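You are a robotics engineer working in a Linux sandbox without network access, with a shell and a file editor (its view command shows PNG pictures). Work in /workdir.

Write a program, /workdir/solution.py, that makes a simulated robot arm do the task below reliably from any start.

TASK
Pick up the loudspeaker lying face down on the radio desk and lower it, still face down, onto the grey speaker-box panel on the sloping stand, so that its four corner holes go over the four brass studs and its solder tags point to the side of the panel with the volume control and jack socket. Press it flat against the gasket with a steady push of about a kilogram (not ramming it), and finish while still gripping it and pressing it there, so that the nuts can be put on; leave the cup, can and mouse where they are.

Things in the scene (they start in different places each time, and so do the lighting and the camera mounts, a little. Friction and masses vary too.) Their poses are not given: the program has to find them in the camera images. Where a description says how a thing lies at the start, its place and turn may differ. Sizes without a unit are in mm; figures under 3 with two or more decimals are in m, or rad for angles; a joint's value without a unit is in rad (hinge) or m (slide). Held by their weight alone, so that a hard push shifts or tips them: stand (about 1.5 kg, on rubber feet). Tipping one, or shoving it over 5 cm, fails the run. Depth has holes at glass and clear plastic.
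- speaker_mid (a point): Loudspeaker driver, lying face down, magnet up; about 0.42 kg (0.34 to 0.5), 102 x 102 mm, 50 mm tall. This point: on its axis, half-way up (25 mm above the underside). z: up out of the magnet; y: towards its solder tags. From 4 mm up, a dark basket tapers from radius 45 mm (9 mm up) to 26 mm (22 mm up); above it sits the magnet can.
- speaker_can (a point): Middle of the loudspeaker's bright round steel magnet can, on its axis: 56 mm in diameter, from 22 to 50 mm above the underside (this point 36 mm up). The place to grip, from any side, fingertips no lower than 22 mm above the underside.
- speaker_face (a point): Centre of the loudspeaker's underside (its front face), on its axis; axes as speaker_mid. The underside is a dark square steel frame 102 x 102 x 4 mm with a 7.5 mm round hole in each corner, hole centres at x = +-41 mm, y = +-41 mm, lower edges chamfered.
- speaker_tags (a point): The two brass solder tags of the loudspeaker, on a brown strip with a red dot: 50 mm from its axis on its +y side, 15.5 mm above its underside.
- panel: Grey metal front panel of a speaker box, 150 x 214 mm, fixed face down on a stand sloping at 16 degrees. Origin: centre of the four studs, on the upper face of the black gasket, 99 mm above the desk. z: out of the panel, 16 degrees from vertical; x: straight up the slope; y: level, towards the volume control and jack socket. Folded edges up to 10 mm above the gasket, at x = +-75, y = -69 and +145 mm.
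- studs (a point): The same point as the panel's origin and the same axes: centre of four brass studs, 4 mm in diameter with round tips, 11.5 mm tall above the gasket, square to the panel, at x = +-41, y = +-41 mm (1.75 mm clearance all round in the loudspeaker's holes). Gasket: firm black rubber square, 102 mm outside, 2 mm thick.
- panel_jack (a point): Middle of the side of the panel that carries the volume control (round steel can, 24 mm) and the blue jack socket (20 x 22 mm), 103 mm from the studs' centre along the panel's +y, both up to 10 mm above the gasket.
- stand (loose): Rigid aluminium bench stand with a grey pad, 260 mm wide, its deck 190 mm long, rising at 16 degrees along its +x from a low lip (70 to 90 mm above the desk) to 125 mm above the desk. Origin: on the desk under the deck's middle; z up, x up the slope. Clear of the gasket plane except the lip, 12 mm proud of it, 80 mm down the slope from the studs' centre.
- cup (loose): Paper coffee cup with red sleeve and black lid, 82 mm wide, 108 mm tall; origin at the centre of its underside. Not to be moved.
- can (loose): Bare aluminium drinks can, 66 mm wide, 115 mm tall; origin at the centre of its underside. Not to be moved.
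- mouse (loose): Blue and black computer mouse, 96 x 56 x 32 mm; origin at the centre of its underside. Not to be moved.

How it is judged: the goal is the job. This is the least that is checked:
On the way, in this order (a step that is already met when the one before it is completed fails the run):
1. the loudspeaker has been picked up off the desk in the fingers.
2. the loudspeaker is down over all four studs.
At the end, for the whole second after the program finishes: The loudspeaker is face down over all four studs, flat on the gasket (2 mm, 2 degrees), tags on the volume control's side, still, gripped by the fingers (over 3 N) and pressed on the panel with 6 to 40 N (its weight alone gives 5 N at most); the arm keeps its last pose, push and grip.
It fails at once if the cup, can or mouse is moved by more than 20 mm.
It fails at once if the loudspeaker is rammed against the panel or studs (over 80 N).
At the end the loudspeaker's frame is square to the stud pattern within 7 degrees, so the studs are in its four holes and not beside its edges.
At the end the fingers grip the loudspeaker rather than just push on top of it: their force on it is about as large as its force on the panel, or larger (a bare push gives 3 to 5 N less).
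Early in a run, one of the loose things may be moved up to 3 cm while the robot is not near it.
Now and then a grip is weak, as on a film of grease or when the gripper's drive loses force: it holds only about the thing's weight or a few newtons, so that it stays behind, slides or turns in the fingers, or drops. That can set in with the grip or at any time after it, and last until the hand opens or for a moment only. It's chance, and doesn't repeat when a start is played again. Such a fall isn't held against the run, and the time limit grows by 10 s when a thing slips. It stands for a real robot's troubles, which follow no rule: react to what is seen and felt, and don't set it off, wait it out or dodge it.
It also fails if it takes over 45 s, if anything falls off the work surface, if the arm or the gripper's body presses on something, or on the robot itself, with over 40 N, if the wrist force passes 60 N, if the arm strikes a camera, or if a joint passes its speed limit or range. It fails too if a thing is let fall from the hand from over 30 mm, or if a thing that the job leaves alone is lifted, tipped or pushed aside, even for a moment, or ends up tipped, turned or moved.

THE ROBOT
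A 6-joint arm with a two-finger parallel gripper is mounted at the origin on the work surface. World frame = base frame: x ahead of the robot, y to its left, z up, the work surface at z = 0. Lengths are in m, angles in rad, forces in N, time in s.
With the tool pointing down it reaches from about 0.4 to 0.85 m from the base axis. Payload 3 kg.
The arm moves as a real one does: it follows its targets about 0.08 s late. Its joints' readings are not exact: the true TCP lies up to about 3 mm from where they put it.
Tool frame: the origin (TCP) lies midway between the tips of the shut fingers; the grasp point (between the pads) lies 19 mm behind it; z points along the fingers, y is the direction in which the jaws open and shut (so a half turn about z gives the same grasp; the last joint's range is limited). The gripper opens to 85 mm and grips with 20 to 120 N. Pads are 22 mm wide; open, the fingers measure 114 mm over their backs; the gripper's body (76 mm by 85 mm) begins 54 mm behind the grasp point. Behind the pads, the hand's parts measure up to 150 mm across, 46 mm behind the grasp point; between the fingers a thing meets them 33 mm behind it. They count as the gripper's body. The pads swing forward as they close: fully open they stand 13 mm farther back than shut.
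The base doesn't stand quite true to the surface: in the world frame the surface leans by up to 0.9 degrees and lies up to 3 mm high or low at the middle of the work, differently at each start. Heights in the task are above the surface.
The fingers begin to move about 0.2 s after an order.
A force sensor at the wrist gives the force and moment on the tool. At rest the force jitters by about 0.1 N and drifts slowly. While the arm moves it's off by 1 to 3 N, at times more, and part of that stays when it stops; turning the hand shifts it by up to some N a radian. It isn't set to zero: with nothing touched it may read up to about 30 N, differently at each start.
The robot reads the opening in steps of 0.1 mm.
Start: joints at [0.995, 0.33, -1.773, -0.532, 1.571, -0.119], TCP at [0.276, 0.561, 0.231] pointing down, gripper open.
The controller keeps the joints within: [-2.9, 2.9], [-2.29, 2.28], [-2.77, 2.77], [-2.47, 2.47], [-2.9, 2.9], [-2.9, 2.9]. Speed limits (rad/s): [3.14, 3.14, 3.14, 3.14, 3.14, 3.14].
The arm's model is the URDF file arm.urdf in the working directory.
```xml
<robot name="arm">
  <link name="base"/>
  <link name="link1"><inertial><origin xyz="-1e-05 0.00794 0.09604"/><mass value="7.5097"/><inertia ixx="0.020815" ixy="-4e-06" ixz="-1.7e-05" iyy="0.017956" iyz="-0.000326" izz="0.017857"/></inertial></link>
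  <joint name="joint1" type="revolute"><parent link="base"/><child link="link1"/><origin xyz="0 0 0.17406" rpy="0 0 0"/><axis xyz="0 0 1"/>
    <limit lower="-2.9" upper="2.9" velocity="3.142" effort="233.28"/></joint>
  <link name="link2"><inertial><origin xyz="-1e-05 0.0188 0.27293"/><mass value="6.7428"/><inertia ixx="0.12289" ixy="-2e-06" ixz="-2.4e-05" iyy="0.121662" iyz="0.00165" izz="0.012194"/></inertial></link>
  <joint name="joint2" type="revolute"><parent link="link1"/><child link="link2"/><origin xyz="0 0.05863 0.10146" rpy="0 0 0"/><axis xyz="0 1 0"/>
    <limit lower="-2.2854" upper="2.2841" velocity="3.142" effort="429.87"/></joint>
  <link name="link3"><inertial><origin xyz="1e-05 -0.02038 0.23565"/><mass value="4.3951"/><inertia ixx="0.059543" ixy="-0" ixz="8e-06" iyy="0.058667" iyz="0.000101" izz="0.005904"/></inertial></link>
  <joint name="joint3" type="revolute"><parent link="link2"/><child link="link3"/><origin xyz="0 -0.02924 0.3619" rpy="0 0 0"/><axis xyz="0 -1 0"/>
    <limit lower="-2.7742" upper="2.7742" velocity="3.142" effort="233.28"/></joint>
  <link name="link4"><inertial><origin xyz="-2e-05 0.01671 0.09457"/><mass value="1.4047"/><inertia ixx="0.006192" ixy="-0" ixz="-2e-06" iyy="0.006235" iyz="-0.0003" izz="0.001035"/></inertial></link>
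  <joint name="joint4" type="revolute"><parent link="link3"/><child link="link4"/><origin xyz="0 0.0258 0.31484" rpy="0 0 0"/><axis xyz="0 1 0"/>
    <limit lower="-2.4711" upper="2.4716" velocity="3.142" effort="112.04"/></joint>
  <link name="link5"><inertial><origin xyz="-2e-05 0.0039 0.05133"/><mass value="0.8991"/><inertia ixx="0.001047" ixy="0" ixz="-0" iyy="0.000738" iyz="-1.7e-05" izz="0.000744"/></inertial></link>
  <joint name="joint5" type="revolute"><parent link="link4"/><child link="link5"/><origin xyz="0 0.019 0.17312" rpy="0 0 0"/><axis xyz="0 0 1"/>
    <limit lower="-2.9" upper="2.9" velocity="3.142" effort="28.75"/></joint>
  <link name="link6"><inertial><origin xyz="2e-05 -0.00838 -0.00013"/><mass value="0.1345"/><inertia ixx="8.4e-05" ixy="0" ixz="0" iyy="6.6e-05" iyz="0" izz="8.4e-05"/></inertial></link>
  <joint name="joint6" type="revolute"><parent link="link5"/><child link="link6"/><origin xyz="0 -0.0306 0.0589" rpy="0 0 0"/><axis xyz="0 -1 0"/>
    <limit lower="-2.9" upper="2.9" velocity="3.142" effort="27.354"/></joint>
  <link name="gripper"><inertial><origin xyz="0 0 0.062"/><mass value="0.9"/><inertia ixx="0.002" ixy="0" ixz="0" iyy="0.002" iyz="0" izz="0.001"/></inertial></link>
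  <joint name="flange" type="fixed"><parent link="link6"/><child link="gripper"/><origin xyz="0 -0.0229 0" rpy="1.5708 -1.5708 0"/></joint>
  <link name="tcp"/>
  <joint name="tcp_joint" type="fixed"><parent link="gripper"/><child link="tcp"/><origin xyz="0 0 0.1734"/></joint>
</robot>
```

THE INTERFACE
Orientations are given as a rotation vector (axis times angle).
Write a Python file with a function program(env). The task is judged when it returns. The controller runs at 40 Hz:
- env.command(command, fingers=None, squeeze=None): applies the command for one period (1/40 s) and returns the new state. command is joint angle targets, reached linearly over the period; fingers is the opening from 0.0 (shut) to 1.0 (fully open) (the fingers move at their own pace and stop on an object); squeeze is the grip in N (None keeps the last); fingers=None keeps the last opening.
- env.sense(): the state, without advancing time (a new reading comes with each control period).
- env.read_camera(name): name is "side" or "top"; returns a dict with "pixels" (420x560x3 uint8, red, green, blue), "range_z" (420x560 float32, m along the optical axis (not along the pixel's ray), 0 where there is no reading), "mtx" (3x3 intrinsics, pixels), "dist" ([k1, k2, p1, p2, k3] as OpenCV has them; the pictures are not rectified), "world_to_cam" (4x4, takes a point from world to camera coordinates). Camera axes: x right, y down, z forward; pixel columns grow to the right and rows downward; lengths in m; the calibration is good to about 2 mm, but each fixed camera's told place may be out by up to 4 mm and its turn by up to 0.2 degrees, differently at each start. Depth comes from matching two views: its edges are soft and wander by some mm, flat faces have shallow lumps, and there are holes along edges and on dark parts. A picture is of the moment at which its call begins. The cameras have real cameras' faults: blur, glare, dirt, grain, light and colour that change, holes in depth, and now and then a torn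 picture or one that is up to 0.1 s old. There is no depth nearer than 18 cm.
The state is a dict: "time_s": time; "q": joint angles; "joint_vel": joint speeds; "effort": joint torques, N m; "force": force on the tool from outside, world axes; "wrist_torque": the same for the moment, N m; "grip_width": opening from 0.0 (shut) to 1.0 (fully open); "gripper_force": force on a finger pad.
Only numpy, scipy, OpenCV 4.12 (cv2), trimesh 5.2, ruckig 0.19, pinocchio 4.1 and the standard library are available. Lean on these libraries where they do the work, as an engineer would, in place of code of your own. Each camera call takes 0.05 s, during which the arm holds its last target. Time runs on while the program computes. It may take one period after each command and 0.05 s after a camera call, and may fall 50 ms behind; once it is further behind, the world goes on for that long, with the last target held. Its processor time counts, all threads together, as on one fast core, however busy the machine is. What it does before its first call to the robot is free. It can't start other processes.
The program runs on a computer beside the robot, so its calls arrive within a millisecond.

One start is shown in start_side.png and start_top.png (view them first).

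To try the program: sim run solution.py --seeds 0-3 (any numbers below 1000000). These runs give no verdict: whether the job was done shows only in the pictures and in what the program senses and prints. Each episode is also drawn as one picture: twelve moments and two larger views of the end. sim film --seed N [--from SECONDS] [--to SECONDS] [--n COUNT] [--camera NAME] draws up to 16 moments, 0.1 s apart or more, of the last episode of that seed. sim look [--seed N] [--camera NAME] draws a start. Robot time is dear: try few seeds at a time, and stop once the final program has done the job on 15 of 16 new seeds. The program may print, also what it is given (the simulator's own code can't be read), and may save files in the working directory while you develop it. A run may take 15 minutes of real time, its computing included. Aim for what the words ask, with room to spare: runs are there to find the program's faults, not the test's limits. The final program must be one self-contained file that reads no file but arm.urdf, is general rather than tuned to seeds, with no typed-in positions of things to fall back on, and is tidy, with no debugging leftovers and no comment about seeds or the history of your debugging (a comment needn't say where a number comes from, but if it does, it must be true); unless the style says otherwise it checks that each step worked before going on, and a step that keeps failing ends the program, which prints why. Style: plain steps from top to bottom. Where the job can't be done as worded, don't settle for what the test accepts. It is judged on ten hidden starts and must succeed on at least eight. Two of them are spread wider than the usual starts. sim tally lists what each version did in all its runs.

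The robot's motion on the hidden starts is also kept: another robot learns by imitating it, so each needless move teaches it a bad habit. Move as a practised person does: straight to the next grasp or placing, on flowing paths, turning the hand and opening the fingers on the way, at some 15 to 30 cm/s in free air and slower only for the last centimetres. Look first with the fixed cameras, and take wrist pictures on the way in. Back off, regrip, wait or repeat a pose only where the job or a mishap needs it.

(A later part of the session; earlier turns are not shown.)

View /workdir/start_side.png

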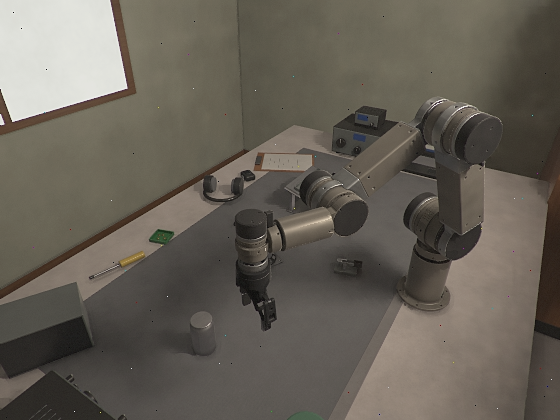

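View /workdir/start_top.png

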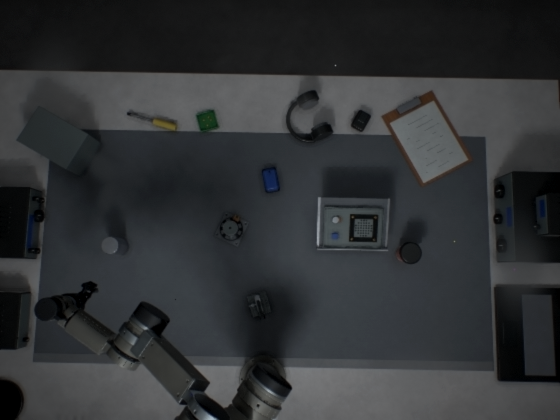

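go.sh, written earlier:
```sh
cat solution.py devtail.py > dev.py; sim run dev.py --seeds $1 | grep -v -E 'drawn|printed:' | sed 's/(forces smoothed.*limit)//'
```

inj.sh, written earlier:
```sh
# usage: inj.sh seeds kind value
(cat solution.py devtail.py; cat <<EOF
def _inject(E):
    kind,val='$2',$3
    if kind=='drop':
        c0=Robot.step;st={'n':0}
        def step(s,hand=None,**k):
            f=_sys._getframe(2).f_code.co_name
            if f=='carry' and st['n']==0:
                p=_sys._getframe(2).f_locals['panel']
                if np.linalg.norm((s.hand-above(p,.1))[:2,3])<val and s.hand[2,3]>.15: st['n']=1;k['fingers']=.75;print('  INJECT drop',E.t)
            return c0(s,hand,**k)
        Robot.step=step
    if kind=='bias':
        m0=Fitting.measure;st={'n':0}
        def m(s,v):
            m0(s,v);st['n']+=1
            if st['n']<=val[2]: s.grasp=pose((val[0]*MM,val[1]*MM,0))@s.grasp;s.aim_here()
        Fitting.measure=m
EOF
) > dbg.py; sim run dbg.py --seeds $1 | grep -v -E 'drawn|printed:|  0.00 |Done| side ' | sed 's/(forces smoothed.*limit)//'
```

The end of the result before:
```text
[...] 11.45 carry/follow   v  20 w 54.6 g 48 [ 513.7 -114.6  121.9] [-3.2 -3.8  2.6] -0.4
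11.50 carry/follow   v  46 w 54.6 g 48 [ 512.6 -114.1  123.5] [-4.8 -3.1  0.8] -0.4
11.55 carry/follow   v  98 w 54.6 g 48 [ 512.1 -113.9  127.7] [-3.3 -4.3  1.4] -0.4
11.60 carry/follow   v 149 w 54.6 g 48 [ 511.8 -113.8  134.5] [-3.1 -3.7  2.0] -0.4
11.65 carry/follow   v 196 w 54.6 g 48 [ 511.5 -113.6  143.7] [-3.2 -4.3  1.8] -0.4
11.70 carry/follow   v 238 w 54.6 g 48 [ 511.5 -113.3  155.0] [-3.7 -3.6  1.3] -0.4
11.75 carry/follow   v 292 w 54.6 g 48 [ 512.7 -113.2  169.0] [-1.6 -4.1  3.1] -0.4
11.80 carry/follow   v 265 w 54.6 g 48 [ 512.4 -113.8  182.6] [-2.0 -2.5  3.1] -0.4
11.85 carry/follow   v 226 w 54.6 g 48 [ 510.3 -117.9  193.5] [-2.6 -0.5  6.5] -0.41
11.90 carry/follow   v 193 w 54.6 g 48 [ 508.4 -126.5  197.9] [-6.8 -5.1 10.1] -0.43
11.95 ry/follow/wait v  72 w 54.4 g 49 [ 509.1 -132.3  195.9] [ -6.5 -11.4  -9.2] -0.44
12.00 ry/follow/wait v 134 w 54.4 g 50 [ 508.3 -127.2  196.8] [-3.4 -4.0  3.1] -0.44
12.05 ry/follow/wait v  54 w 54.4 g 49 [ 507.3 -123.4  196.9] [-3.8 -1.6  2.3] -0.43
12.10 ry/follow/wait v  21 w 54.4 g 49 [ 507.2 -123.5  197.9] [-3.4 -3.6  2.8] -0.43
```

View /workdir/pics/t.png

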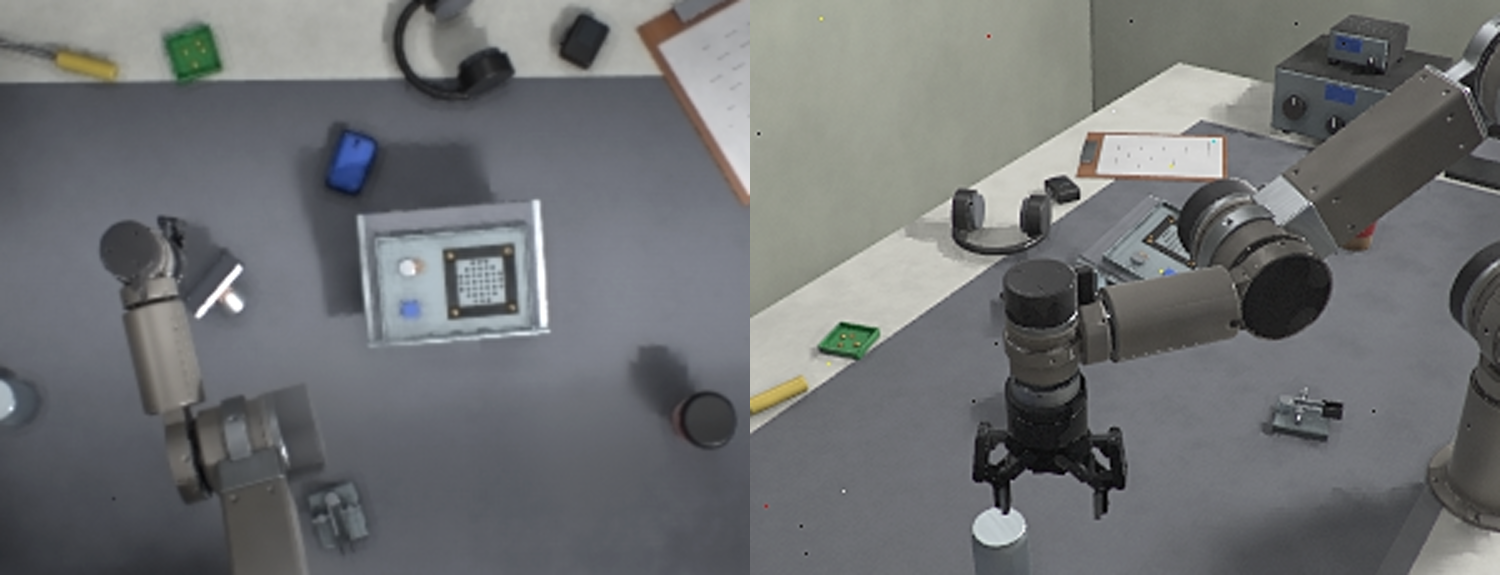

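```bash
cd /workdir && cat -n solution.py | sed -n 1,420p
```

```bash
cd /workdir && cat -n solution.py | sed -n '420,$p'; cat devtail.py go.sh inj.sh
```

```text
     1	"""Put the loudspeaker over the panel's four studs and hold it pressed on the gasket.
     2	
     3	The top camera finds the loudspeaker and the gasket. Its calibration is worse than the
     4	studs' clearance, so the held loudspeaker is measured again by the same camera just above
     5	the studs, where that error cancels. The wrist force guides the last millimetres.
     6	"""
     7	import cv2
     8	import numpy as np
     9	import pinocchio as pin
    10	from ruckig import InputParameter, Ruckig, Trajectory
    11	from scipy.interpolate import BSpline
    12	from scipy.spatial.transform import Rotation
    13	from scipy.special import ndtr
    14	
    15	cv2.setNumThreads(1)
    16	
    17	DT = 1 / 40
    18	MM = 1e-3
    19	WORK_MIDDLE = (0.58, 0.0, 0.0)  # middle of the arm's reach, where the desk is level with the base
    20	
    21	# The parts
    22	SLOPE = np.radians(16)
    23	GASKET_HEIGHT = 99 * MM
    24	STUD_HEIGHT = 11.5 * MM
    25	CAN_TOP = 50 * MM
    26	CAN_WIDTH = 56 * MM
    27	SPEAKER_WEIGHT = 4.1
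    28	
    29	# The hand
    30	FULL_OPENING = 85 * MM
    31	FLANGE_TO_TCP = 173.4 * MM
    32	GRIP_HEIGHT = 24.5 * MM  # TCP above the loudspeaker's face
    33	SQUEEZE = 45.0
    34	SHUT = CAN_WIDTH - 6 * MM  # shutting farther would only shoot an off-centre can out of the fingers
    35	
    36	# The motion
    37	SPEED = 0.28
    38	CREEP = 0.035
    39	JOINT_SPEED = 1.8
    40	HOVER = 25 * MM  # face above the gasket while it is measured in the hand
    41	PUSH = 10.0
    42	ATTEMPTS = 4
    43	
    44	
    45	class Mishap(Exception):
    46	    """A step did not work."""
    47	
    48	
    49	class WeakGrip(Exception):
    50	    """The fingers do not hold the can firmly enough to press with it."""
    51	
    52	
    53	# ---------------------------------------------------------------- geometry
    54	
    55	def pose(xyz=(0, 0, 0), rotvec=(0, 0, 0)):
    56	    T = np.eye(4)
    57	    T[:3, :3] = pin.exp3(np.asarray(rotvec, float))
    58	    T[:3, 3] = xyz
    59	    return T
    60	
    61	
    62	def above(T, height):
    63	    return T @ pose((0, 0, height))
    64	
    65	
    66	def turned(T, angle):
    67	    return T @ pose(rotvec=(0, 0, angle))
    68	
    69	
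    70	def local(frame, T):
    71	    return np.linalg.inv(frame) @ T
    72	
    73	
    74	def yaw_of(T):
    75	    return np.arctan2(-T[0, 1], T[1, 1])
    76	
    77	
    78	def ease(u):
    79	    u = np.clip(u, 0, 1)
    80	    return u * u * (3 - 2 * u)
    81	
    82	
    83	def beyond(value, band):
    84	    return value - np.clip(value, -band, band)
    85	
    86	
    87	# ---------------------------------------------------------------- vision
    88	
    89	class View:
    90	    """One picture, or the median of three."""
    91	
    92	    def __init__(self, shots):
    93	        self.shots = shots
    94	        self.projection = shots[0]["mtx"] @ shots[0]["world_to_cam"][:3]
    95	        self.eye = np.linalg.inv(shots[0]["world_to_cam"])[:3, 3]
    96	        frames = [s["pixels"] * np.float32(120 / s["pixels"][::4, ::4].mean()) for s in shots]
    97	        a, b, c = frames if len(frames) == 3 else frames * 3
    98	        self.rgb = np.maximum(np.minimum(a, b), np.minimum(np.maximum(a, b), c))
    99	        self.fine_grey = cv2.resize(cv2.cvtColor(self.rgb, cv2.COLOR_RGB2GRAY), None, fx=2, fy=2,
   100	                                    interpolation=cv2.INTER_CUBIC)
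   101	
   102	    def points(self):
   103	        """Each pixel's place in the world, NaN where it has no depth."""
   104	        depth = np.array([s["range_z"] for s in self.shots])
   105	        count = (depth > 0).sum(0, dtype=np.float32)
   106	        z = depth.sum(0) / np.where(count > 0, count, np.float32("nan"))
   107	        v, u = np.indices(z.shape, np.float32)
   108	        back = np.c_[np.linalg.inv(self.projection[:, :3]), self.eye]
   109	        return cv2.transform(np.dstack([u * z, v * z, z]), back)
   110	
   111	    def pixels_of(self, poses, xyz):
   112	        """Columns and rows of the points xyz of a thing, for each of its poses."""
   113	        c = (self.projection @ poses).astype(np.float32) @ np.c_[xyz, np.ones(len(xyz))].T.astype(np.float32)
   114	        return c[:, 0] / c[:, 2], c[:, 1] / c[:, 2]
   115	
   116	    def greys_of(self, poses, xyz):
   117	        u, v = self.pixels_of(poses, xyz)
   118	        return cv2.remap(self.fine_grey, 2 * u + 0.5, 2 * v + 0.5, cv2.INTER_LINEAR)
   119	
   120	    def onto(self, plane, point):
   121	        """Where the line of sight through the point meets the plane, in the plane's frame."""
   122	        eye, point = (np.linalg.solve(plane, [*p, 1])[:3] for p in (self.eye, point))
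   123	        return eye + (point - eye) * eye[2] / (eye[2] - point[2])
   124	
   125	
   126	class Pattern:
   127	    """Patches of light and dark on a thing, each correlated with the picture on its own,
   128	    so that shadows, glare and hidden parts do little harm."""
   129	
   130	    def __init__(self, patches):
   131	        xyz, shade, self.weight = zip(*patches)
   132	        self.xyz, self.shade = np.concatenate(xyz) * MM, np.concatenate(shade)
   133	        self.member = np.repeat(np.eye(len(patches), dtype=np.float32), [len(s) for s in shade], 0)
   134	
   135	    def fit(self, view, guess, *ranges, seen=slice(None)):
   136	        """The best pose near the guess, and its correlation. The ranges list the moves to
   137	        try: x and y (mm), then turns about z, x and y (degrees)."""
   138	        member, xyz, shade = self.member[seen], self.xyz[seen], self.shade[seen]
   139	        count = member.sum(0).clip(1)
   140	        share = count / self.member.sum(0)
   141	        weight = self.weight * share * (share > 0.5)
   142	        shade = shade - member @ (shade @ member / count)
   143	        shade = (shade / (member @ np.sqrt(shade ** 2 @ member + 1e-9))).astype(np.float32)
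   144	
   145	        def best_of(moves):
   146	            full = np.pad(moves, ((0, 0), (0, 5 - moves.shape[1])))
   147	            poses = np.tile(np.eye(4), (len(moves), 1, 1))
   148	            poses[:, :3, :3] = Rotation.from_rotvec(full[:, [3, 4, 2]], degrees=True).as_matrix()
   149	            poses[:, :2, 3] = full[:, :2] * MM
   150	            grey = view.greys_of(guess @ poses, xyz)
   151	            grey -= (grey @ member / count) @ member.T
   152	            match = (grey * shade) @ member / np.sqrt(grey * grey @ member + count)
   153	            score = match @ weight / max(weight.sum(), 1e-9)
   154	            best = score.argmax()
   155	            return moves[best], guess @ poses[best], score[best]
   156	
   157	        def grid(axes):
   158	            return np.stack(np.meshgrid(*axes), -1).reshape(-1, len(axes)).astype(float)
   159	
   160	        move, found, score = best_of(grid(ranges))
   161	        near = grid([(-1, 0, 1)] * len(ranges))
   162	        for step in (1, 1, 0.5, 0.5, 0.25, 0.25, 0.12):
   163	            move, found, score = best_of(move + step * near)
   164	        return found, score
   165	
   166	
   167	def span(limit, step):
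   168	    return np.arange(-limit, limit + 1e-6, step)
   169	
   170	
   171	def edge(mm):
   172	    """A step from dark to light at 0, blurred as the camera blurs it."""
   173	    return ndtr(mm / 2.2)
   174	
   175	
   176	def speaker_pattern():
   177	    """The dark basket with its eight pale windows, the corner holes and the dot on the can."""
   178	    x, y = (a.ravel() for a in np.meshgrid(span(48, 2), span(48, 2)))
   179	    r, angle = np.hypot(x, y), np.arctan2(y, x)
   180	    z = np.interp(r, [26, 45, 46], [22, 9, 4])
   181	    off = (angle + np.pi / 8) % (np.pi / 4) - np.pi / 8
   182	    window = edge(8 - abs(r * np.sin(off))) * edge(r * np.cos(off) - 29) * edge(39.5 - r * np.cos(off))
   183	    shade = edge(r - 44.5) + 0.8 * window
   184	    basket = (r > 31) & (r < 50) & ~((y > 24) & (abs(x) < 17))  # less the part under the tags
   185	    sectors = [basket & (np.cos(angle - k * np.pi / 8) > np.cos(np.pi / 8)) for k in range(16)]
   186	    patches = [(np.c_[x, y, z][m], shade[m], 1) for m in sectors if m.sum() > 60]
   187	
   188	    x, y = (a.ravel() for a in np.meshgrid(span(7.5, 1.5), span(7.5, 1.5)))
   189	    r = np.hypot(x, y)
   190	    spots = [((i, j, 3), 7, 0.7) for i in (-41, 41) for j in (-41, 41)] + [((0, 0, 50), 9, 2)]
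   191	    patches += [(np.c_[x, y, 0 * x][r < size] + at, edge(r[r < size] - 3), weight) for at, size, weight in spots]
   192	    return Pattern(patches)
   193	
   194	
   195	def gasket_pattern():
   196	    """The four black sides of the gasket on the grey panel."""
   197	    across, along = (a.ravel() for a in np.meshgrid(np.arange(33, 58, 1.5), span(7.5, 3)))
   198	    shade = edge(across - 51) + 0.85 * edge(34.5 - across)
   199	    patches = []
   200	    for side in range(4):
   201	        R = pose(rotvec=(0, 0, side * np.pi / 2))[:3, :3]
   202	        for middle in (-41, -24, -8, 8, 24, 41):
   203	            corner = abs(middle) > 35
   204	            m = across > (46 if corner else 0)
   205	            patches.append((np.c_[across, along + middle, 0 * along][m] @ R.T, shade[m], 0.5 if corner else 1))
   206	    return Pattern(patches)
   207	
   208	
   209	def surround_pattern(view, panel):
   210	    """How the panel and the stand look where the hand will not hide them."""
   211	    x, y = (a.ravel() for a in np.meshgrid(span(15, 3), span(15, 3)))
   212	    places = [(i, j) for i in (80, 108) for j in range(-90, 180, 28)]
   213	    places += [(i, j) for i in (15, 45) for j in (100, 130, 160)]
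   214	    squares = [np.c_[x + i, y + j, 0 * x] for i, j in places]
   215	    patches = [(xyz, view.greys_of(panel[None], xyz * MM)[0], 1) for xyz in squares]
   216	    return Pattern(sorted(patches, key=lambda patch: patch[1].std())[-18:])
   217	
   218	
   219	SPEAKER = speaker_pattern()
   220	GASKET = gasket_pattern()
   221	
   222	
   223	def in_sight(view, speaker, grasp=None):
   224	    """Which points of the loudspeaker's pattern its can and the hand, if there, leave visible."""
   225	    eye, xyz = np.linalg.solve(speaker, [*view.eye, 1])[:3], SPEAKER.xyz
   226	
   227	    def sight_lines_at(z):
   228	        return (xyz + (eye - xyz) * (z - xyz[:, 2:]) / (eye[2] - xyz[:, 2:]))[:, :2]
   229	
   230	    seen = (np.linalg.norm(sight_lines_at(CAN_TOP), axis=1) > 0.031) | (xyz[:, 2] > CAN_TOP - MM)
   231	    if grasp is not None:
   232	        for z, finger_half_width in ((0.03, 0.015), (0.05, 0.015), (0.07, 0.023), (0.09, 0.023)):
   233	            seen &= abs(sight_lines_at(z) @ grasp[:2, 0]) > finger_half_width
   234	        for z in (0.096, 0.15, 0.2, 0.25):
   235	            seen &= np.linalg.norm(sight_lines_at(z), axis=1) > 0.043
   236	    return seen
   237	
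   238	
   239	def fit_plane(points):
   240	    """a, b, c of z = a x + b y + c, ignoring outliers."""
   241	    A, keep = np.c_[points[:, :2], np.ones(len(points))], slice(None)
   242	    for _ in range(4):
   243	        plane = np.linalg.lstsq(A[keep], points[keep, 2], rcond=None)[0]
   244	        miss = points[:, 2] - A @ plane
   245	        keep = abs(miss) < 2.5 * miss[keep].std()
   246	    return plane
   247	
   248	
   249	def disc(pixels):
   250	    return cv2.getStructuringElement(cv2.MORPH_ELLIPSE, (pixels, pixels))
   251	
   252	
   253	def panel_through(view, desk, point, yaw):
   254	    """The pose of a panel whose centre is seen in the point's direction."""
   255	    x, y, _ = view.onto(above(desk, GASKET_HEIGHT), point)
   256	    return desk @ pose((x, y, GASKET_HEIGHT), (0, 0, yaw)) @ pose(rotvec=(0, -SLOPE, 0))
   257	
   258	
   259	def panel_near(view, desk, guess):
   260	    """The panel within some 4 cm of the guess, or None."""
   261	    panel, _ = GASKET.fit(view, guess, span(36, 4), span(36, 4), span(7, 7))
   262	    for _ in range(2):
   263	        panel = panel_through(view, desk, panel[:3, 3], yaw_of(local(desk, panel)))
   264	        panel, score = GASKET.fit(view, panel, span(2, 2), span(2, 2), span(4, 2))
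   265	    return panel if score > 0.85 else None
   266	
   267	
   268	def stand_has_moved(view, surround, panel):
   269	    _, score_here = surround.fit(view, panel, (0,), (0,), (0,))
   270	    _, best_score = surround.fit(view, panel, span(32, 4), span(32, 4), (0,))
   271	    return best_score > score_here + 0.15
   272	
   273	
   274	def if_moved(old, new, least):
   275	    """The new pose if there is one and it really differs, else the old."""
   276	    moved = new is not None and np.linalg.norm(new[:3, 3] - old[:3, 3]) > least
   277	    return new if moved else old
   278	
   279	
   280	class Scene:
   281	    """The desk and what stands on it, from one view."""
   282	
   283	    def __init__(self, view, desk=None):
   284	        self.view, self.points = view, view.points()
   285	        x, y, z = cv2.split(self.points)
   286	        reach = np.hypot(x, y)
   287	        within = (reach > 0.3) & (reach < 1.0) & (x > 0.1)
   288	        a, b, c = fit_plane(self.points[within & (abs(z) < 0.03)][::13])
   289	        # Depth gives the desk's lean well but its height poorly.
   290	        self.desk = pose(WORK_MIDDLE, (b, -a, 0)) if desk is None else desk
   291	        height = np.where(within, z - (a * x + b * y + c), 0).astype(np.float32)
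   292	        filled = cv2.morphologyEx(height, cv2.MORPH_CLOSE, np.ones((15, 15), np.uint8))
   293	        self.height = cv2.medianBlur(np.where(np.isnan(z), filled, height), 5)
   294	
   295	    def find_panel(self):
   296	        """The gasket on the wide slope of the stand, or None."""
   297	        deck = ((self.height > 0.055) & (self.height < 0.2)).astype(np.uint8)
   298	        count, labels = cv2.connectedComponents(cv2.morphologyEx(deck, cv2.MORPH_OPEN, disc(31)))
   299	        for label in range(1, count):
   300	            points = self.points[(labels == label) & np.isfinite(self.points[..., 2])]
   301	            a, b, _ = fit_plane(points)
   302	            if abs(np.arctan(np.hypot(a, b)) - SLOPE) < 0.12:
   303	                middle = panel_through(self.view, self.desk, points.mean(0), np.arctan2(b, a))
   304	                panel = panel_near(self.view, self.desk, middle @ pose((-15 * MM, -38 * MM, 0)))
   305	                if panel is not None:
   306	                    return panel
   307	        return None
   308	
   309	    def tags_strength(self, speaker):
   310	        """How orange the picture is where the tags should be."""
   311	        x, y = (a.ravel() for a in np.meshgrid(span(9, 3), 50 + span(6, 3)))
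   312	        u, v = self.view.pixels_of(speaker[None], np.c_[x, y, 0 * x + 15.5] * MM)
   313	        red, _, blue = cv2.remap(self.view.rgb, u, v, cv2.INTER_LINEAR)[0].mean(0)
   314	        return (red - blue) / (red + blue + 1)
   315	
   316	    def speaker_at(self, top, top_height, panel):
   317	        """Fit the loudspeaker under a can top. Off the desk it may lie aslant."""
   318	        if abs(top_height - CAN_TOP) < 10 * MM:
   319	            guess = self.desk @ pose(self.view.onto(above(self.desk, CAN_TOP), top))
   320	        else:
   321	            level = above(self.desk, top_height)
   322	            guess = level @ pose(self.view.onto(level, top))
   323	            if top_height > GASKET_HEIGHT:
   324	                guess[:3, :3] = panel[:3, :3]
   325	            guess = above(guess, -CAN_TOP)
   326	
   327	        def fit(guess, *ranges):
   328	            return SPEAKER.fit(self.view, guess, *ranges, seen=in_sight(self.view, guess))
   329	
   330	        guess, _ = fit(guess, span(6, 3), span(6, 3), span(22.5, 7.5))
   331	        turns = [turned(guess, k * np.pi / 4) for k in range(8)]
   332	        orange = np.array([self.tags_strength(T) for T in turns])
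   333	        if orange.max() - np.median(orange) < 0.04:
   334	            return None, 0
   335	        guess = turns[orange.argmax()]
   336	        if abs(top_height - CAN_TOP) < 10 * MM:
   337	            return fit(guess, (0,), (0,), span(4, 2))
   338	        guess, _ = fit(guess, span(9, 3), span(9, 3), (0,), span(12, 4), span(12, 4))
   339	        return fit(guess, (0,), (0,), span(4, 2), (0,), (0,))
   340	
   341	    def find_speaker(self, panel, near=None):
   342	        """The loudspeaker, lying face down, or None."""
   343	        bumps = cv2.morphologyEx(self.height, cv2.MORPH_TOPHAT, np.ones((25, 25), np.uint8))
   344	        tops = ((bumps > 0.026) & (self.height < 0.2)).astype(np.uint8)
   345	        count, labels, stats, _ = cv2.connectedComponentsWithStats(cv2.morphologyEx(tops, cv2.MORPH_OPEN, disc(9)))
   346	        best, best_score = None, 0.55
   347	        for label in range(1, count):
   348	            blob = labels == label
   349	            if not 90 < stats[label, cv2.CC_STAT_AREA] < 600 or np.median(bumps[blob]) > 0.085:
   350	                continue
   351	            blob &= bumps > np.percentile(bumps[blob], 80) - 0.012
   352	            top = np.nanmean(self.points[blob], 0)
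   353	            if near is None or np.linalg.norm(top[:2] - near[:2, 3]) < 0.05:
   354	                speaker, score = self.speaker_at(top, np.median(self.height[blob]), panel)
   355	                if score > best_score:
   356	                    best, best_score = speaker, score
   357	        return best
   358	
   359	
   360	def speaker_from_side(view, speaker):
   361	    """The loudspeaker's place by its can's outline in the side camera's depth, to some 5 mm, or None."""
   362	    eye = np.linalg.solve(speaker, [*view.eye, 1])
   363	    facing = turned(speaker, np.arctan2(eye[1], eye[0]))
   364	    x, y, z = cv2.transform(view.points(), np.linalg.inv(facing)[:3]).reshape(-1, 3).T
   365	    r = np.hypot(x, y)
   366	    ground = (r > 0.08) & (r < 0.13) & (abs(z) < 0.02)
   367	    if ground.sum() < 100:
   368	        return None
   369	    z = z - np.median(z[ground])
   370	    can = (r < 0.065) & (z > 0.034) & (z < 0.06)
   371	    if can.sum() < 60:
   372	        return None
   373	    can &= np.hypot(x - np.median(x[can]), y - np.median(y[can])) < 0.04
   374	    left, right = np.percentile(y[can], [5, 95])
   375	    if not 0.65 * CAN_WIDTH < right - left < 1.1 * CAN_WIDTH:
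   376	        return None
   377	    found = speaker.copy()
   378	    found[:, 3] = facing @ (np.percentile(x[can], 90) - 26 * MM, (left + right) / 2, 0, 1)
   379	    return found
   380	
   381	
   382	# ---------------------------------------------------------------- the arm
   383	
   384	MODEL = pin.buildModelFromUrdf("arm.urdf")
   385	DATA = MODEL.createData()
   386	TCP = MODEL.getFrameId("tcp")
   387	
   388	# A joint that reverses sticks until its servo has wound through the friction. A fading lead
   389	# on the target, of this size (rad) and time constant (s), does most of that at once.
   390	FRICTION_LEAD = np.array([4.2, 4.6, 4.6, 3.5, 2.4, 1.8]) * 1e-3
   391	FRICTION_FADE = 0.25
   392	
   393	
   394	def forward(q):
   395	    pin.framesForwardKinematics(MODEL, DATA, q)
   396	    return DATA.oMf[TCP].homogeneous.copy()
   397	
   398	
   399	def inverse(T, q):
   400	    for _ in range(30):
   401	        now = forward(q)
   402	        error = np.r_[T[:3, 3] - now[:3, 3], pin.log3(T[:3, :3] @ now[:3, :3].T)]
   403	        if abs(error).max() < 1e-6:
   404	            return q
   405	        J = pin.computeFrameJacobian(MODEL, DATA, q, TCP, pin.LOCAL_WORLD_ALIGNED)
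   406	        q = q + np.linalg.solve(J.T @ J + 1e-6 * np.eye(6), J.T @ error)
   407	    raise Mishap("the pose is out of reach")
   408	
   409	
   410	def wrist_angle(hand):
   411	    """Roughly the last joint's angle for a hand that points down, within half a turn of 0."""
   412	    first_joint = np.arctan2(hand[1, 3], hand[0, 3]) - 0.12  # the hand is offset from the arm's plane
   413	    return (first_joint - yaw_of(hand)) % (2 * np.pi) - np.pi
   414	
   415	
   416	class Robot:
   417	    def __init__(self, env):
   418	        self.env = env
   419	        self.state = env.sense()
   420	        self.target = self.state["q"].copy()
```

```text
   420	        self.target = self.state["q"].copy()
   421	        self.wound = np.zeros(6)
   422	
   423	    @property
   424	    def hand(self):
   425	        return forward(self.state["q"])
   426	
   427	    @property
   428	    def opening(self):
   429	        return self.state["grip_width"] * FULL_OPENING
   430	
   431	    @property
   432	    def holding(self):
   433	        return SHUT + 2 * MM < self.opening < CAN_WIDTH + 4 * MM
   434	
   435	    def look(self, pictures=3, camera="top"):
   436	        return View([self.env.read_camera(camera) for _ in range(pictures)])
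   437	
   438	    def step(self, hand=None, **fingers):
   439	        """One control period towards the pose, or staying on the last one."""
   440	        if hand is not None:
   441	            q = inverse(hand, self.target)
   442	            if (q < MODEL.lowerPositionLimit + 0.02).any() or (q > MODEL.upperPositionLimit - 0.02).any():
   443	                raise Mishap("a joint is at the end of its range")
   444	            self.target = q
   445	        lead = FRICTION_LEAD * np.tanh((self.target - self.state["q"]) / 3e-4) - self.wound
   446	        self.wound += lead * DT / FRICTION_FADE
   447	        self.state = self.env.command(self.target + lead, **fingers)
   448	
   449	    def wait(self, seconds, **fingers):
   450	        for _ in range(round(seconds / DT)):
   451	            self.step(**fingers)
   452	
   453	    def hold(self, seconds):
   454	        """Stay where the joints are, with a fixed target, as the arm will once the program has ended."""
   455	        self.target = self.state["q"].copy()
   456	        for _ in range(round(seconds / DT)):
   457	            self.state = self.env.command(self.target)
   458	
   459	    def plan(self, via, goal, slow_for=0.0):
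   460	        """Hand poses, one a period, on a smooth curve drawn by the via points. The hand turns
   461	        over the middle of the way and slows towards the end, creeping for the last slow_for metres."""
   462	        start = forward(self.target)
   463	        corners = np.array([start[:3, 3], *via, goal[:3, 3]])
   464	        degree = min(3, len(corners) - 1)
   465	        knots = np.r_[[0] * degree, np.linspace(0, 1, len(corners) - degree + 1), [1] * degree]
   466	        curve = BSpline(knots, corners, degree)
   467	        u = np.linspace(0, 1, 200)
   468	        length = np.r_[0, np.cumsum(np.linalg.norm(np.diff(curve(u), axis=0), axis=1) + 1e-9)]
   469	
   470	        # The turn about the hand's own axis goes the way round that the last joint allows.
   471	        change = local(start, goal)[:3, :3]
   472	        spin = np.arctan2(change[1, 0] - change[0, 1], change[0, 0] + change[1, 1])
   473	        swing = np.arctan2(goal[1, 3], goal[0, 3]) - np.arctan2(start[1, 3], start[0, 3])
   474	        spin += 2 * np.pi * np.round((wrist_angle(goal) - self.target[5] - swing - spin) / (2 * np.pi))
   475	        tilt = pin.log3(change @ pose(rotvec=(0, 0, -spin))[:3, :3])
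   476	        turn = ease((length / length[-1] - 0.08) / 0.8)
   477	
   478	        # Time along the curve at full speed; ruckig adds the speeding up and slowing down.
   479	        allowed = np.clip(CREEP + 5 * (length[-1] - slow_for - length[1:]), CREEP, SPEED)
   480	        turning = np.diff(turn) * (max(abs(spin), abs(spin + swing)) + np.linalg.norm(tilt))
   481	        pace = np.linalg.norm([np.diff(length) / allowed, turning / JOINT_SPEED], 4, axis=0)
   482	        clock = np.r_[0, np.cumsum(pace)]
   483	        request, profile = InputParameter(1), Trajectory(1)
   484	        request.target_position = [clock[-1]]
   485	        request.max_velocity, request.max_acceleration, request.max_jerk = [1], [3.5], [25]
   486	        Ruckig(1).calculate(request, profile)
   487	        ticks = [profile.at_time(t)[0][0] for t in np.arange(DT, profile.duration + DT, DT)]
   488	
   489	        path = []
   490	        for xyz, w in zip(curve(np.interp(ticks, clock, u)), np.interp(ticks, clock, turn)):
   491	            hand = turned(start @ pose(rotvec=w * tilt), w * spin)
   492	            hand[:3, 3] = xyz
   493	            path.append(hand)
   494	        return path
   495	
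   496	    def brake(self, path):
   497	        """Come to rest along the start of the path."""
   498	        for index in np.cumsum(np.linspace(0.9, 0, 9)).clip(1, len(path)) - 1:
   499	            a, b = (pin.SE3(path[i]) for i in (int(index), int(np.ceil(index))))
   500	            self.step(pin.SE3.Interpolate(a, b, index % 1).homogeneous)
   501	
   502	    def follow(self, path, carrying=False):
   503	        """Run the path. Returns False, having backed off a little, if the hand meets something
   504	        on its way down."""
   505	        forces = [self.state["force"]]
   506	        for i, hand in enumerate(path):
   507	            if carrying and not self.holding:
   508	                self.brake(path[i:])
   509	                raise Mishap("the loudspeaker slipped out of the fingers")
   510	            descent = (hand[:3, 3] - self.hand[:3, 3]) @ hand[:3, 2]
   511	            self.step(hand)
   512	            forces.append(self.state["force"])
   513	            pushed_back = (np.median(forces[-12:], 0) - forces[-1]) @ hand[:3, 2]
   514	            if descent > MM and pushed_back > 4 + descent / (3 * MM):  # more noise at speed
   515	                self.step(above(self.hand, -3 * MM))
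   516	                self.wait(0.3)
   517	                return False
   518	        return True
   519	
   520	
   521	def bend(path, goal):
   522	    """The same path, led smoothly over to a new goal."""
   523	    shift, turn = goal[:3, 3] - path[-1][:3, 3], pin.log3(goal[:3, :3] @ path[-1][:3, :3].T)
   524	    bent = []
   525	    for hand, w in zip(path, ease(np.linspace(0, 1.7, len(path)))):
   526	        bent.append(pose(hand[:3, 3] + w * shift, w * turn) @ pose(-hand[:3, 3]) @ hand)
   527	    return bent
   528	
   529	
   530	def shut_fingers(robot, path=()):
   531	    """Close gently on the can while the hand finishes its path, then squeeze."""
   532	    path = iter(path)
   533	    for _ in range(2):
   534	        for opening in np.arange(robot.opening, SHUT, -80 * MM * DT):
   535	            robot.step(next(path, None), fingers=opening / FULL_OPENING, squeeze=SQUEEZE)
   536	        for _ in range(round(0.6 / DT)):
   537	            robot.step(next(path, None), fingers=SHUT / FULL_OPENING)
   538	            if robot.state["gripper_force"] > 0.8 * SQUEEZE:
   539	                break
   540	        if not robot.holding:
   541	            raise Mishap("the fingers missed the magnet can")
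   542	        if robot.state["gripper_force"] > 0.5 * SQUEEZE:
   543	            return
   544	        print("The squeeze is weak; closing again.")
   545	        robot.wait(0.45, fingers=1.0)
   546	    raise Mishap("the fingers do not squeeze")
   547	
   548	
   549	# ---------------------------------------------------------------- onto the studs
   550	
   551	class Fitting:
   552	    """The held loudspeaker over the panel. Its face is aimed at xyz and rotvec in the panel's frame."""
   553	
   554	    def __init__(self, robot, panel, grasp):
   555	        self.robot, self.panel, self.grasp = robot, panel, grasp
   556	        self.zero = np.zeros(6)
   557	        self.touching = False
   558	        self.free_height = self.height  # where the face last hung free
   559	        self.aim_here()
   560	
   561	    @property
   562	    def face(self):
   563	        return local(self.panel, self.robot.hand @ np.linalg.inv(self.grasp))
   564	
   565	    @property
   566	    def height(self):
   567	        return self.face[2, 3]
   568	
   569	    @property
   570	    def over_studs(self):
   571	        return self.free_height < STUD_HEIGHT - 4 * MM
   572	
   573	    def aim_here(self):
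   574	        aim = local(self.panel, forward(self.robot.target) @ np.linalg.inv(self.grasp))
   575	        self.xyz, self.rotvec = aim[:3, 3], pin.log3(aim[:3, :3])
   576	
   577	    def rests_at(self, height):
   578	        """Correct the grasp by the known height of what the face rests on."""
   579	        self.grasp = pose((0, 0, self.height - height)) @ self.grasp
   580	        self.free_height = height
   581	        self.aim_here()
   582	
   583	    def measure(self, view):
   584	        """Correct the grasp by where the camera sees the loudspeaker."""
   585	        expected = self.panel @ self.face
   586	        seen = in_sight(view, expected, self.grasp)
   587	        found, score = SPEAKER.fit(view, expected, span(24, 3), span(18, 3), span(18, 6), seen=seen)
   588	        if score < 0.62:
   589	            raise Mishap("the loudspeaker cannot be made out in the hand")
   590	        self.grasp = local(found, self.robot.hand)
   591	        self.aim_here()
   592	
   593	    def reading(self):
   594	        return np.r_[self.robot.state["force"], self.robot.state["wrist_torque"]]
   595	
   596	    def tare(self):
   597	        readings = []
   598	        for _ in range(4):
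   599	            self.robot.step()
   600	            readings.append(self.reading())
   601	        self.zero = np.median(readings, 0)
   602	
   603	    def contact(self):
   604	        """Force and moment from the panel about the face's centre, in the panel's axes."""
   605	        force, moment = (self.reading() - self.zero).reshape(2, 3) @ self.panel[:3, :3]
   606	        return force, moment + np.cross(self.grasp[:3, 3] + (0, 0, FLANGE_TO_TCP), force)
   607	
   608	    def step(self):
   609	        if not self.robot.holding:
   610	            raise Mishap("the loudspeaker slipped out of the fingers")
   611	        self.robot.step(self.panel @ pose(self.xyz, self.rotvec) @ self.grasp)
   612	
   613	    def sink(self, speed, push):
   614	        """One period of going down at the speed, or of easing towards the push once in contact."""
   615	        pressure = self.contact()[0][2]
   616	        if pressure < 2:
   617	            self.free_height = self.height
   618	            self.xyz[2] -= speed * DT
   619	        else:
   620	            if not self.touching:  # drop the lead that the aim has over the lagging arm
   621	                self.xyz[2] = max(self.xyz[2], self.height - 0.6 * MM)
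   622	            self.xyz[2] -= np.clip(0.35 * (push - pressure), -5, 3) * MM * DT
   623	        self.touching = pressure >= 2
   624	        self.step()
   625	
   626	    def line_up(self):
   627	        """Glide to just above the studs' tips, square to them."""
   628	        xy, rotvec = self.xyz[:2].copy(), self.rotvec.copy()
   629	        seconds = max(0.6, np.linalg.norm(xy) / 0.025, np.linalg.norm(rotvec) / 0.3)
   630	        speed = (self.xyz[2] - STUD_HEIGHT - 4.5 * MM) / seconds
   631	        for left in 1 - ease(np.arange(DT, seconds + DT, DT) / seconds):
   632	            self.xyz[:2], self.rotvec = left * xy, left * rotvec
   633	            self.sink(speed, PUSH / 2)
   634	
   635	    def lower(self):
   636	        """Go down, yielding sideways to the studs, until something bears the loudspeaker."""
   637	        borne = []
   638	        for _ in range(round(7 / DT)):
   639	            self.sink(np.interp(self.xyz[2], [1.5 * MM, 5.5 * MM], [5 * MM, 12 * MM]), PUSH)
   640	            force, moment = self.contact()
   641	            if self.over_studs and force[2] > 3:
   642	                return
   643	            self.xyz[:2] += np.clip(1.2 * beyond(force[:2], 0.8), -6, 6) * MM * DT
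   644	            self.xyz[:2] = self.face[:2, 3] + np.clip(self.xyz[:2] - self.face[:2, 3], -1.2 * MM, 1.2 * MM)
   645	            self.rotvec[2] += np.clip(0.2 * beyond(moment[2], 0.05), -0.04, 0.04) * DT
   646	            if self.height < self.free_height - 5 * MM:
   647	                break
   648	            borne = borne + [self.height] if force[2] > 2 else []
   649	            if len(borne) > 28 and borne[-29] - borne[-1] < 0.4 * MM:
   650	                return
   651	        raise WeakGrip
   652	
   653	    def lift(self):
   654	        """Come 3 mm off whatever bears the face."""
   655	        clear = self.height + 3 * MM
   656	        for _ in range(round(1.5 / DT)):
   657	            self.xyz[2] = min(self.xyz[2] + 14 * MM * DT, clear + 1.5 * MM)
   658	            self.step()
   659	            if self.height > clear:
   660	                return
   661	
   662	    def shift_to(self, xy):
   663	        """Move sideways. Returns False if studs in the holes stop it."""
   664	        start, rotvec, before = self.xyz[:2].copy(), self.rotvec.copy(), self.contact()[0]
   665	        for u in ease(np.linspace(0, 1.3, 12 + round(np.linalg.norm(xy - start) / (0.4 * MM)))):
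   666	            self.xyz[:2], self.rotvec = start + u * (xy - start), (1 - u) * rotvec
   667	            self.step()
   668	            sideways = (self.contact()[0] - before)[:2]
   669	            if np.linalg.norm(sideways) > 3.5:
   670	                self.xyz[:2] = self.face[:2, 3] + 1.2 * MM * sideways / np.linalg.norm(sideways)
   671	                return False
   672	        return True
   673	
   674	    def find_holes(self):
   675	        """The face has stopped short: it is on the studs' tips, or it is down but has slid in the
   676	        fingers. A sideways try tells which. Then try where the camera puts the holes, and round there."""
   677	        self.rests_at(STUD_HEIGHT)
   678	        self.measure(self.robot.look())
   679	        here = self.face[:2, 3]
   680	        self.lift()
   681	        if not self.shift_to(here - 5.5 * MM * here / np.linalg.norm(here)):
   682	            self.lower()
   683	            self.rests_at(0.0)
   684	            self.measure(self.robot.look())
   685	            if np.linalg.norm(self.face[:2, 3]) > 6 * MM:
   686	                raise Mishap("the loudspeaker has caught beside the studs")
   687	            return
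   688	        ring = [4.5 * MM * np.array([np.cos(a), np.sin(a)]) for a in np.arange(6) * np.pi / 3]
   689	        for xy in [np.zeros(2), *ring]:
   690	            self.shift_to(xy)
   691	            self.lower()
   692	            if self.over_studs:
   693	                return
   694	            self.lift()
   695	        raise Mishap("the holes did not find the studs")
   696	
   697	    def press(self):
   698	        """Ease on until the push is reached, stop, and see that it holds and that the face lies flat."""
   699	        for _ in range(3):
   700	            for _ in range(round(3 / DT)):
   701	                if self.contact()[0][2] > 0.92 * PUSH:
   702	                    break
   703	                if self.height < self.free_height - 3 * MM:
   704	                    raise WeakGrip
   705	                self.sink(4 * MM, 1.2 * PUSH)
   706	            self.robot.hold(0.15)
   707	            first = self.contact()[0][2]
   708	            self.robot.hold(0.2)
   709	            self.aim_here()
   710	            force, moment = self.contact()
   711	
   712	            # The pads keep the can upright, except that it can swivel about the line between them.
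   713	            swivelled = abs(moment @ self.grasp[:3, 1]) > 40 * MM * force[2]
   714	            if self.robot.state["gripper_force"] < 0.5 * SQUEEZE or force[2] > 2.2 * PUSH:
   715	                break
   716	            if force[2] > max(0.85 * PUSH, first - 0.7):
   717	                if swivelled:
   718	                    break
   719	                return force[2]
   720	        raise WeakGrip
   721	
   722	    def regrip(self):
   723	        """Let the loudspeaker settle where it is, and take hold of it afresh."""
   724	        robot, down = self.robot, self.over_studs
   725	        robot.wait(0.45, fingers=0.9)
   726	        self.grasp = pose((0, 0, GRIP_HEIGHT - self.grasp[2, 3])) @ self.grasp
   727	        height = 1 * MM if down else STUD_HEIGHT / 2  # in doubt, a grip that suits both heights
   728	        face = pose((*self.face[:2, 3], height), (0, 0, yaw_of(self.face)))
   729	        robot.follow(robot.plan([], self.panel @ face @ self.grasp))
   730	        self.tare()
   731	        self.zero[2] -= SPEAKER_WEIGHT
   732	        shut_fingers(robot)
   733	        self.rests_at(0.0 if down else STUD_HEIGHT)
   734	
   735	
   736	# ---------------------------------------------------------------- the steps
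   737	
   738	def choose_grasp(robot, scene, speaker, panel):
   739	    """The hand's pose in the loudspeaker's frame: clear of things nearby, with little turning of the
   740	    last joint, and with the jaws ending up level so that the camera sees the loudspeaker's upper half."""
   741	    points = (scene.points[scene.height > 0.025] - speaker[:3, 3]) @ speaker[:3, :3]
   742	    distance = np.linalg.norm(points[:, :2], axis=1)
   743	    points = points[(distance > 0.05) & (distance < 0.1) & (points[:, 2] > 0.032) & (points[:, 2] < 0.15)]
   744	    options = []
   745	    for angle in np.radians(np.arange(0, 360, 10)):
   746	        grasp = pose((0, 0, GRIP_HEIGHT), (0, 0, angle)) @ pose(rotvec=(np.pi, 0, 0))
   747	        x, y = abs(points @ grasp[:3, :2]).T
   748	        crowded = ((x < 0.03) & (y < np.where(points[:, 2] > 0.06, 0.082, 0.064))).sum() > 3
   749	        pick, place = wrist_angle(speaker @ grasp), wrist_angle(panel @ grasp)
   750	        turning = 0.5 * abs(pick - robot.target[5]) + abs(place - pick)
   751	        cost = turning + 8 * abs(np.sin(angle)) + 30 * crowded + 100 * (max(abs(pick), abs(place)) > 2.7)
   752	        options.append((cost, grasp))
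   753	    return min(options, key=lambda option: option[0])[1]
   754	
   755	
   756	def hides(hand, view, speaker):
   757	    """Whether the fingers or the wrist come between the camera and the loudspeaker."""
   758	    for behind, radius in ((0.07, 0.075), (0.28, 0.05)):
   759	        if np.linalg.norm(view.onto(above(hand, -behind), speaker[:3, 3])) < radius + 0.04:
   760	            return True
   761	    return False
   762	
   763	
   764	def grip_speaker(robot, scene, speaker, panel):
   765	    """Reach for the can and grip it, looking on the way in case it is moved."""
   766	    def follow(path):
   767	        if not robot.follow(path):
   768	            raise Mishap("the hand met something on its way")
   769	
   770	    grasp = choose_grasp(robot, scene, speaker, panel)
   771	    clear = max(0.19 - speaker[2, 3], 0.09)
   772	    via = [(above(speaker, height) @ grasp)[:3, 3] for height in (clear, 0.55 * clear)]
   773	    path = robot.plan(via, speaker @ grasp, slow_for=14 * MM)
   774	
   775	    # The top camera's last clear sight of it.
   776	    look = max((i for i, hand in enumerate(path) if not hides(hand, scene.view, speaker)), default=0)
   777	    follow(path[:look])
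   778	    if look > 12:
   779	        speaker = if_moved(speaker, Scene(robot.look(1), scene.desk).find_speaker(panel, near=speaker), 3 * MM)
   780	    path = bend(path[look:], speaker @ grasp)
   781	
   782	    # The side camera's, from under the fingers.
   783	    look = sum(local(speaker, hand)[2, 3] > 0.064 for hand in path)
   784	    follow(path[:look])
   785	    path = path[look:]
   786	    now = if_moved(speaker, speaker_from_side(robot.look(1, "side"), speaker), 12 * MM)
   787	    if now is not speaker:
   788	        now[:3, 3] += 0.15 * (speaker[:3, 3] - now[:3, 3])  # part of the difference is the cameras' error
   789	        path = robot.plan([(above(now, 0.04) @ grasp)[:3, 3]] * 2, now @ grasp, slow_for=14 * MM)
   790	
   791	    follow(path[:-7])
   792	    shut_fingers(robot, path[-7:])
   793	    return grasp
   794	
   795	
   796	def carry(robot, panel, grasp):
   797	    """Lift the loudspeaker clear of the things on the desk and bring it above the studs."""
   798	    here = robot.hand[:3, 3]
   799	    rise = 0.205 - here[2]
   800	    via = [here + (0, 0, 0.6 * rise), here + (0, 0, rise)] if rise > 0.01 else []
   801	    via += [(above(panel, height) @ grasp)[:3, 3] for height in (0.095, 0.06)]
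   802	    robot.follow(robot.plan(via, above(panel, HOVER) @ grasp), carrying=True)
   803	    if np.linalg.norm(local(panel, robot.hand)[:2, 3] - grasp[:2, 3]) > 15 * MM:
   804	        raise Mishap("the loudspeaker met something on its way")
   805	
   806	
   807	def seat(fitting):
   808	    """Lower the loudspeaker over the studs and press it on the gasket. Returns the push."""
   809	    for _ in range(3):
   810	        try:
   811	            fitting.lower()
   812	            if not fitting.over_studs:
   813	                print("Stopped short of the gasket; feeling for the holes.")
   814	                fitting.find_holes()
   815	            return fitting.press()
   816	        except WeakGrip:
   817	            print("The can slides in the fingers; taking hold afresh.")
   818	            fitting.regrip()
   819	    raise Mishap("the push does not hold")
   820	
   821	
   822	def step_aside(robot):
   823	    """Rise and swing out of the camera's way, opening the fingers unless they hold the loudspeaker."""
   824	    if not (robot.holding and robot.state["gripper_force"] > 1):
   825	        robot.step(fingers=1.0)
   826	    hand = robot.hand
   827	    goal = pose((*hand[:2, 3], 0.22), (0, 0, yaw_of(hand))) @ pose(rotvec=(0, np.pi, 0))
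   828	    via = [above(hand, -0.06)[:3, 3], goal[:3, 3]] if hand[2, 3] < 0.17 else []
   829	    goal = pose(rotvec=(0, 0, np.copysign(0.33, hand[1, 3]))) @ goal
   830	    robot.follow(robot.plan(via, goal))
   831	
   832	
   833	def program(env):
   834	    robot = Robot(env)
   835	    desk = panel = surround = grasp = None
   836	    for attempt in range(ATTEMPTS):
   837	        try:
   838	            if attempt and panel is not None:
   839	                step_aside(robot)
   840	
   841	            # 1. Find the panel.
   842	            scene = Scene(robot.look(), desk)
   843	            desk, found = scene.desk, scene.find_panel()
   844	            if found is not None:
   845	                panel, surround = found, surround_pattern(scene.view, found)
   846	            elif panel is None:
   847	                raise Mishap("the panel is not to be seen")
   848	
   849	            # 2. Find the loudspeaker and grip it.
   850	            if not robot.holding:
   851	                speaker = scene.find_speaker(panel)
   852	                if speaker is None:
   853	                    raise Mishap("no loudspeaker is to be seen lying face down")
   854	                grasp = grip_speaker(robot, scene, speaker, panel)
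   855	                panel = if_moved(panel, panel_near(robot.look(1), desk, panel), 1 * MM)
   856	
   857	            # 3. Carry it above the studs.
   858	            carry(robot, panel, grasp)
   859	
   860	            # 4. See exactly where the loudspeaker is in the hand, and line it up.
   861	            robot.wait(0.05)
   862	            view = robot.look()
   863	            if stand_has_moved(view, surround, panel):
   864	                raise Mishap("the stand has been moved")
   865	            fitting = Fitting(robot, panel, grasp)
   866	            fitting.measure(view)
   867	            fitting.tare()
   868	            fitting.line_up()
   869	
   870	            # 5. Lower it over the studs and press.
   871	            push = seat(fitting)
   872	            print(f"Done: the loudspeaker is held on the gasket with {push:.1f} N.")
   873	            return
   874	        except Mishap as mishap:
   875	            print(f"Mishap: {mishap}.")
   876	    print(f"Giving up after {ATTEMPTS} attempts.")

import pickle as _pk, sys as _sys, time as _time
np.set_printoptions(precision=1,suppress=True,linewidth=200)
_program=program
class _Env:
    def __init__(s,e): s.e=e;s.L=[];s.P=[];s.t=0
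    def sense(s): return s.e.sense()
    def command(s,q,**k):
        r=s.e.command(q,**k);f=_sys._getframe(1);n=[]
        while f and f.f_code.co_name!='program': n.append(f.f_code.co_name);f=f.f_back
        s.t=r['time_s'];F=_cur.get('f')
        s.L.append(('/'.join(x for x in n[::-1] if x!='step'),r,np.array(q),None if F is None else (F.panel,F.grasp,F.zero,F.xyz.copy(),F.rotvec.copy())));return r
    def read_camera(s,n):
        r=s.e.read_camera(n);s.P.append((s.t,r));return r
_cur={}
def _fmt(T): return '%s yaw %.1f'%(T[:3,3]*1e3,np.degrees(yaw_of(T)))
def program(env):
    E=_Env(env);key=int(abs(env.sense()['force'][0])*1e3)
    fit0=Pattern.fit
    def fit(s,*a,**k):
        r=fit0(s,*a,**k);_cur['score']=r[1];return r
    Pattern.fit=fit
    def wrap(c,n,show):
        f=getattr(c,n)
        def g(s,*a,**k):
            if c is Fitting:_cur['f']=s if n!='__init__' else None
            pre=s.face if c is Fitting else None
            try: r=f(s,*a,**k)
            except (Mishap,WeakGrip): print('  %.2f %s raised; score %.2f'%(E.t,n,_cur['score']));raise
            t=show(s,r,pre)
            if t: print('  %.2f %s %s'%(E.t,n,t))
            return r
        setattr(c,n,g)
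    global panel_near
    pn=panel_near
    def panel_near(*a):
        r=pn(*a);print('  %.2f panel %s %.2f'%(E.t,None if r is None else _fmt(r),_cur['score']));return r
    global speaker_from_side
    sf=speaker_from_side
    def speaker_from_side(v,k):
        r=sf(v,k);e=v.eye[:2]-k[:2,3];e/=np.linalg.norm(e);_cur.setdefault('side',[]).append((v.shots[0],k))
        d=None if r is None else (r-k)[:2,3]*1e3
        print('  %.2f side'%E.t,d,'' if d is None else 'along %.1f'%(d@e));return r
    wrap(Scene,'speaker_at',lambda s,r,p:r[0] is not None and '%s %.2f tilt %.1f'%(_fmt(r[0]),r[1],np.degrees(np.arccos(r[0][2,2]))))
    wrap(Fitting,'measure',lambda s,r,p:'%s -> %s %.2f'%(_fmt(p),_fmt(s.face),_cur['score']))
    def st(s,r,p):
        F,M=s.contact();return '%s %s tilt %s F %s cop %s w %.1f g %.0f'%(r,_fmt(s.face),np.degrees(pin.log3(s.face[:3,:3]))[:2],F,np.array([-M[1],M[0]])/max(F[2],1)*1e3,s.robot.opening*1e3,s.robot.state['gripper_force'])
    for n in('lower','press','shift_to','lift','regrip'): wrap(Fitting,n,st)
    if '_inject' in globals(): _inject(E)
    try:
        _program(E)
        f=_cur.get('f')
        if f is not None:
            o=[]
            for i in range(10):
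                env.read_camera('side');env.read_camera('side');f.robot.state=env.sense();o.append(f.contact()[0][2])
            print('  after: Fz',np.array(o),st(f,'',0))
    finally:
        side=env.read_camera('side')
        _pk.dump(dict(L=E.L,P=E.P,side=side,sides=_cur.get('side')),open('/workdir/data/k%d.pkl'%key,'wb'));print('  key',key)
cat solution.py devtail.py > dev.py; sim run dev.py --seeds $1 | grep -v -E 'drawn|printed:' | grep -v -E "lower None|  0.00 |Done" | sed 's/(forces smoothed.*limit)//'
# usage: inj.sh seeds kind value
(cat solution.py devtail.py; cat <<EOF
def _inject(E):
    kind,val='$2',$3
    if kind=='drop':
        c0=Robot.step;st={'n':0}
        def step(s,hand=None,**k):
            f=_sys._getframe(2).f_code.co_name
            if f=='carry' and st['n']==0:
                p=_sys._getframe(2).f_locals['panel']
                if np.linalg.norm((s.hand-above(p,.1))[:2,3])<val and s.hand[2,3]>.15: st['n']=1;k['fingers']=.75;print('  INJECT drop',E.t)
            return c0(s,hand,**k)
        Robot.step=step
    if kind=='bias':
        m0=Fitting.measure;st={'n':0}
        def m(s,v):
            m0(s,v);st['n']+=1
            if st['n']<=val[2]: s.grasp=pose((val[0]*MM,val[1]*MM,0))@s.grasp;s.aim_here()
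        Fitting.measure=m
EOF
) > dbg.py; sim run dbg.py --seeds $1 | grep -v -E 'drawn|printed:|  0.00 |Done| side ' | sed 's/(forces smoothed.*limit)//'
```

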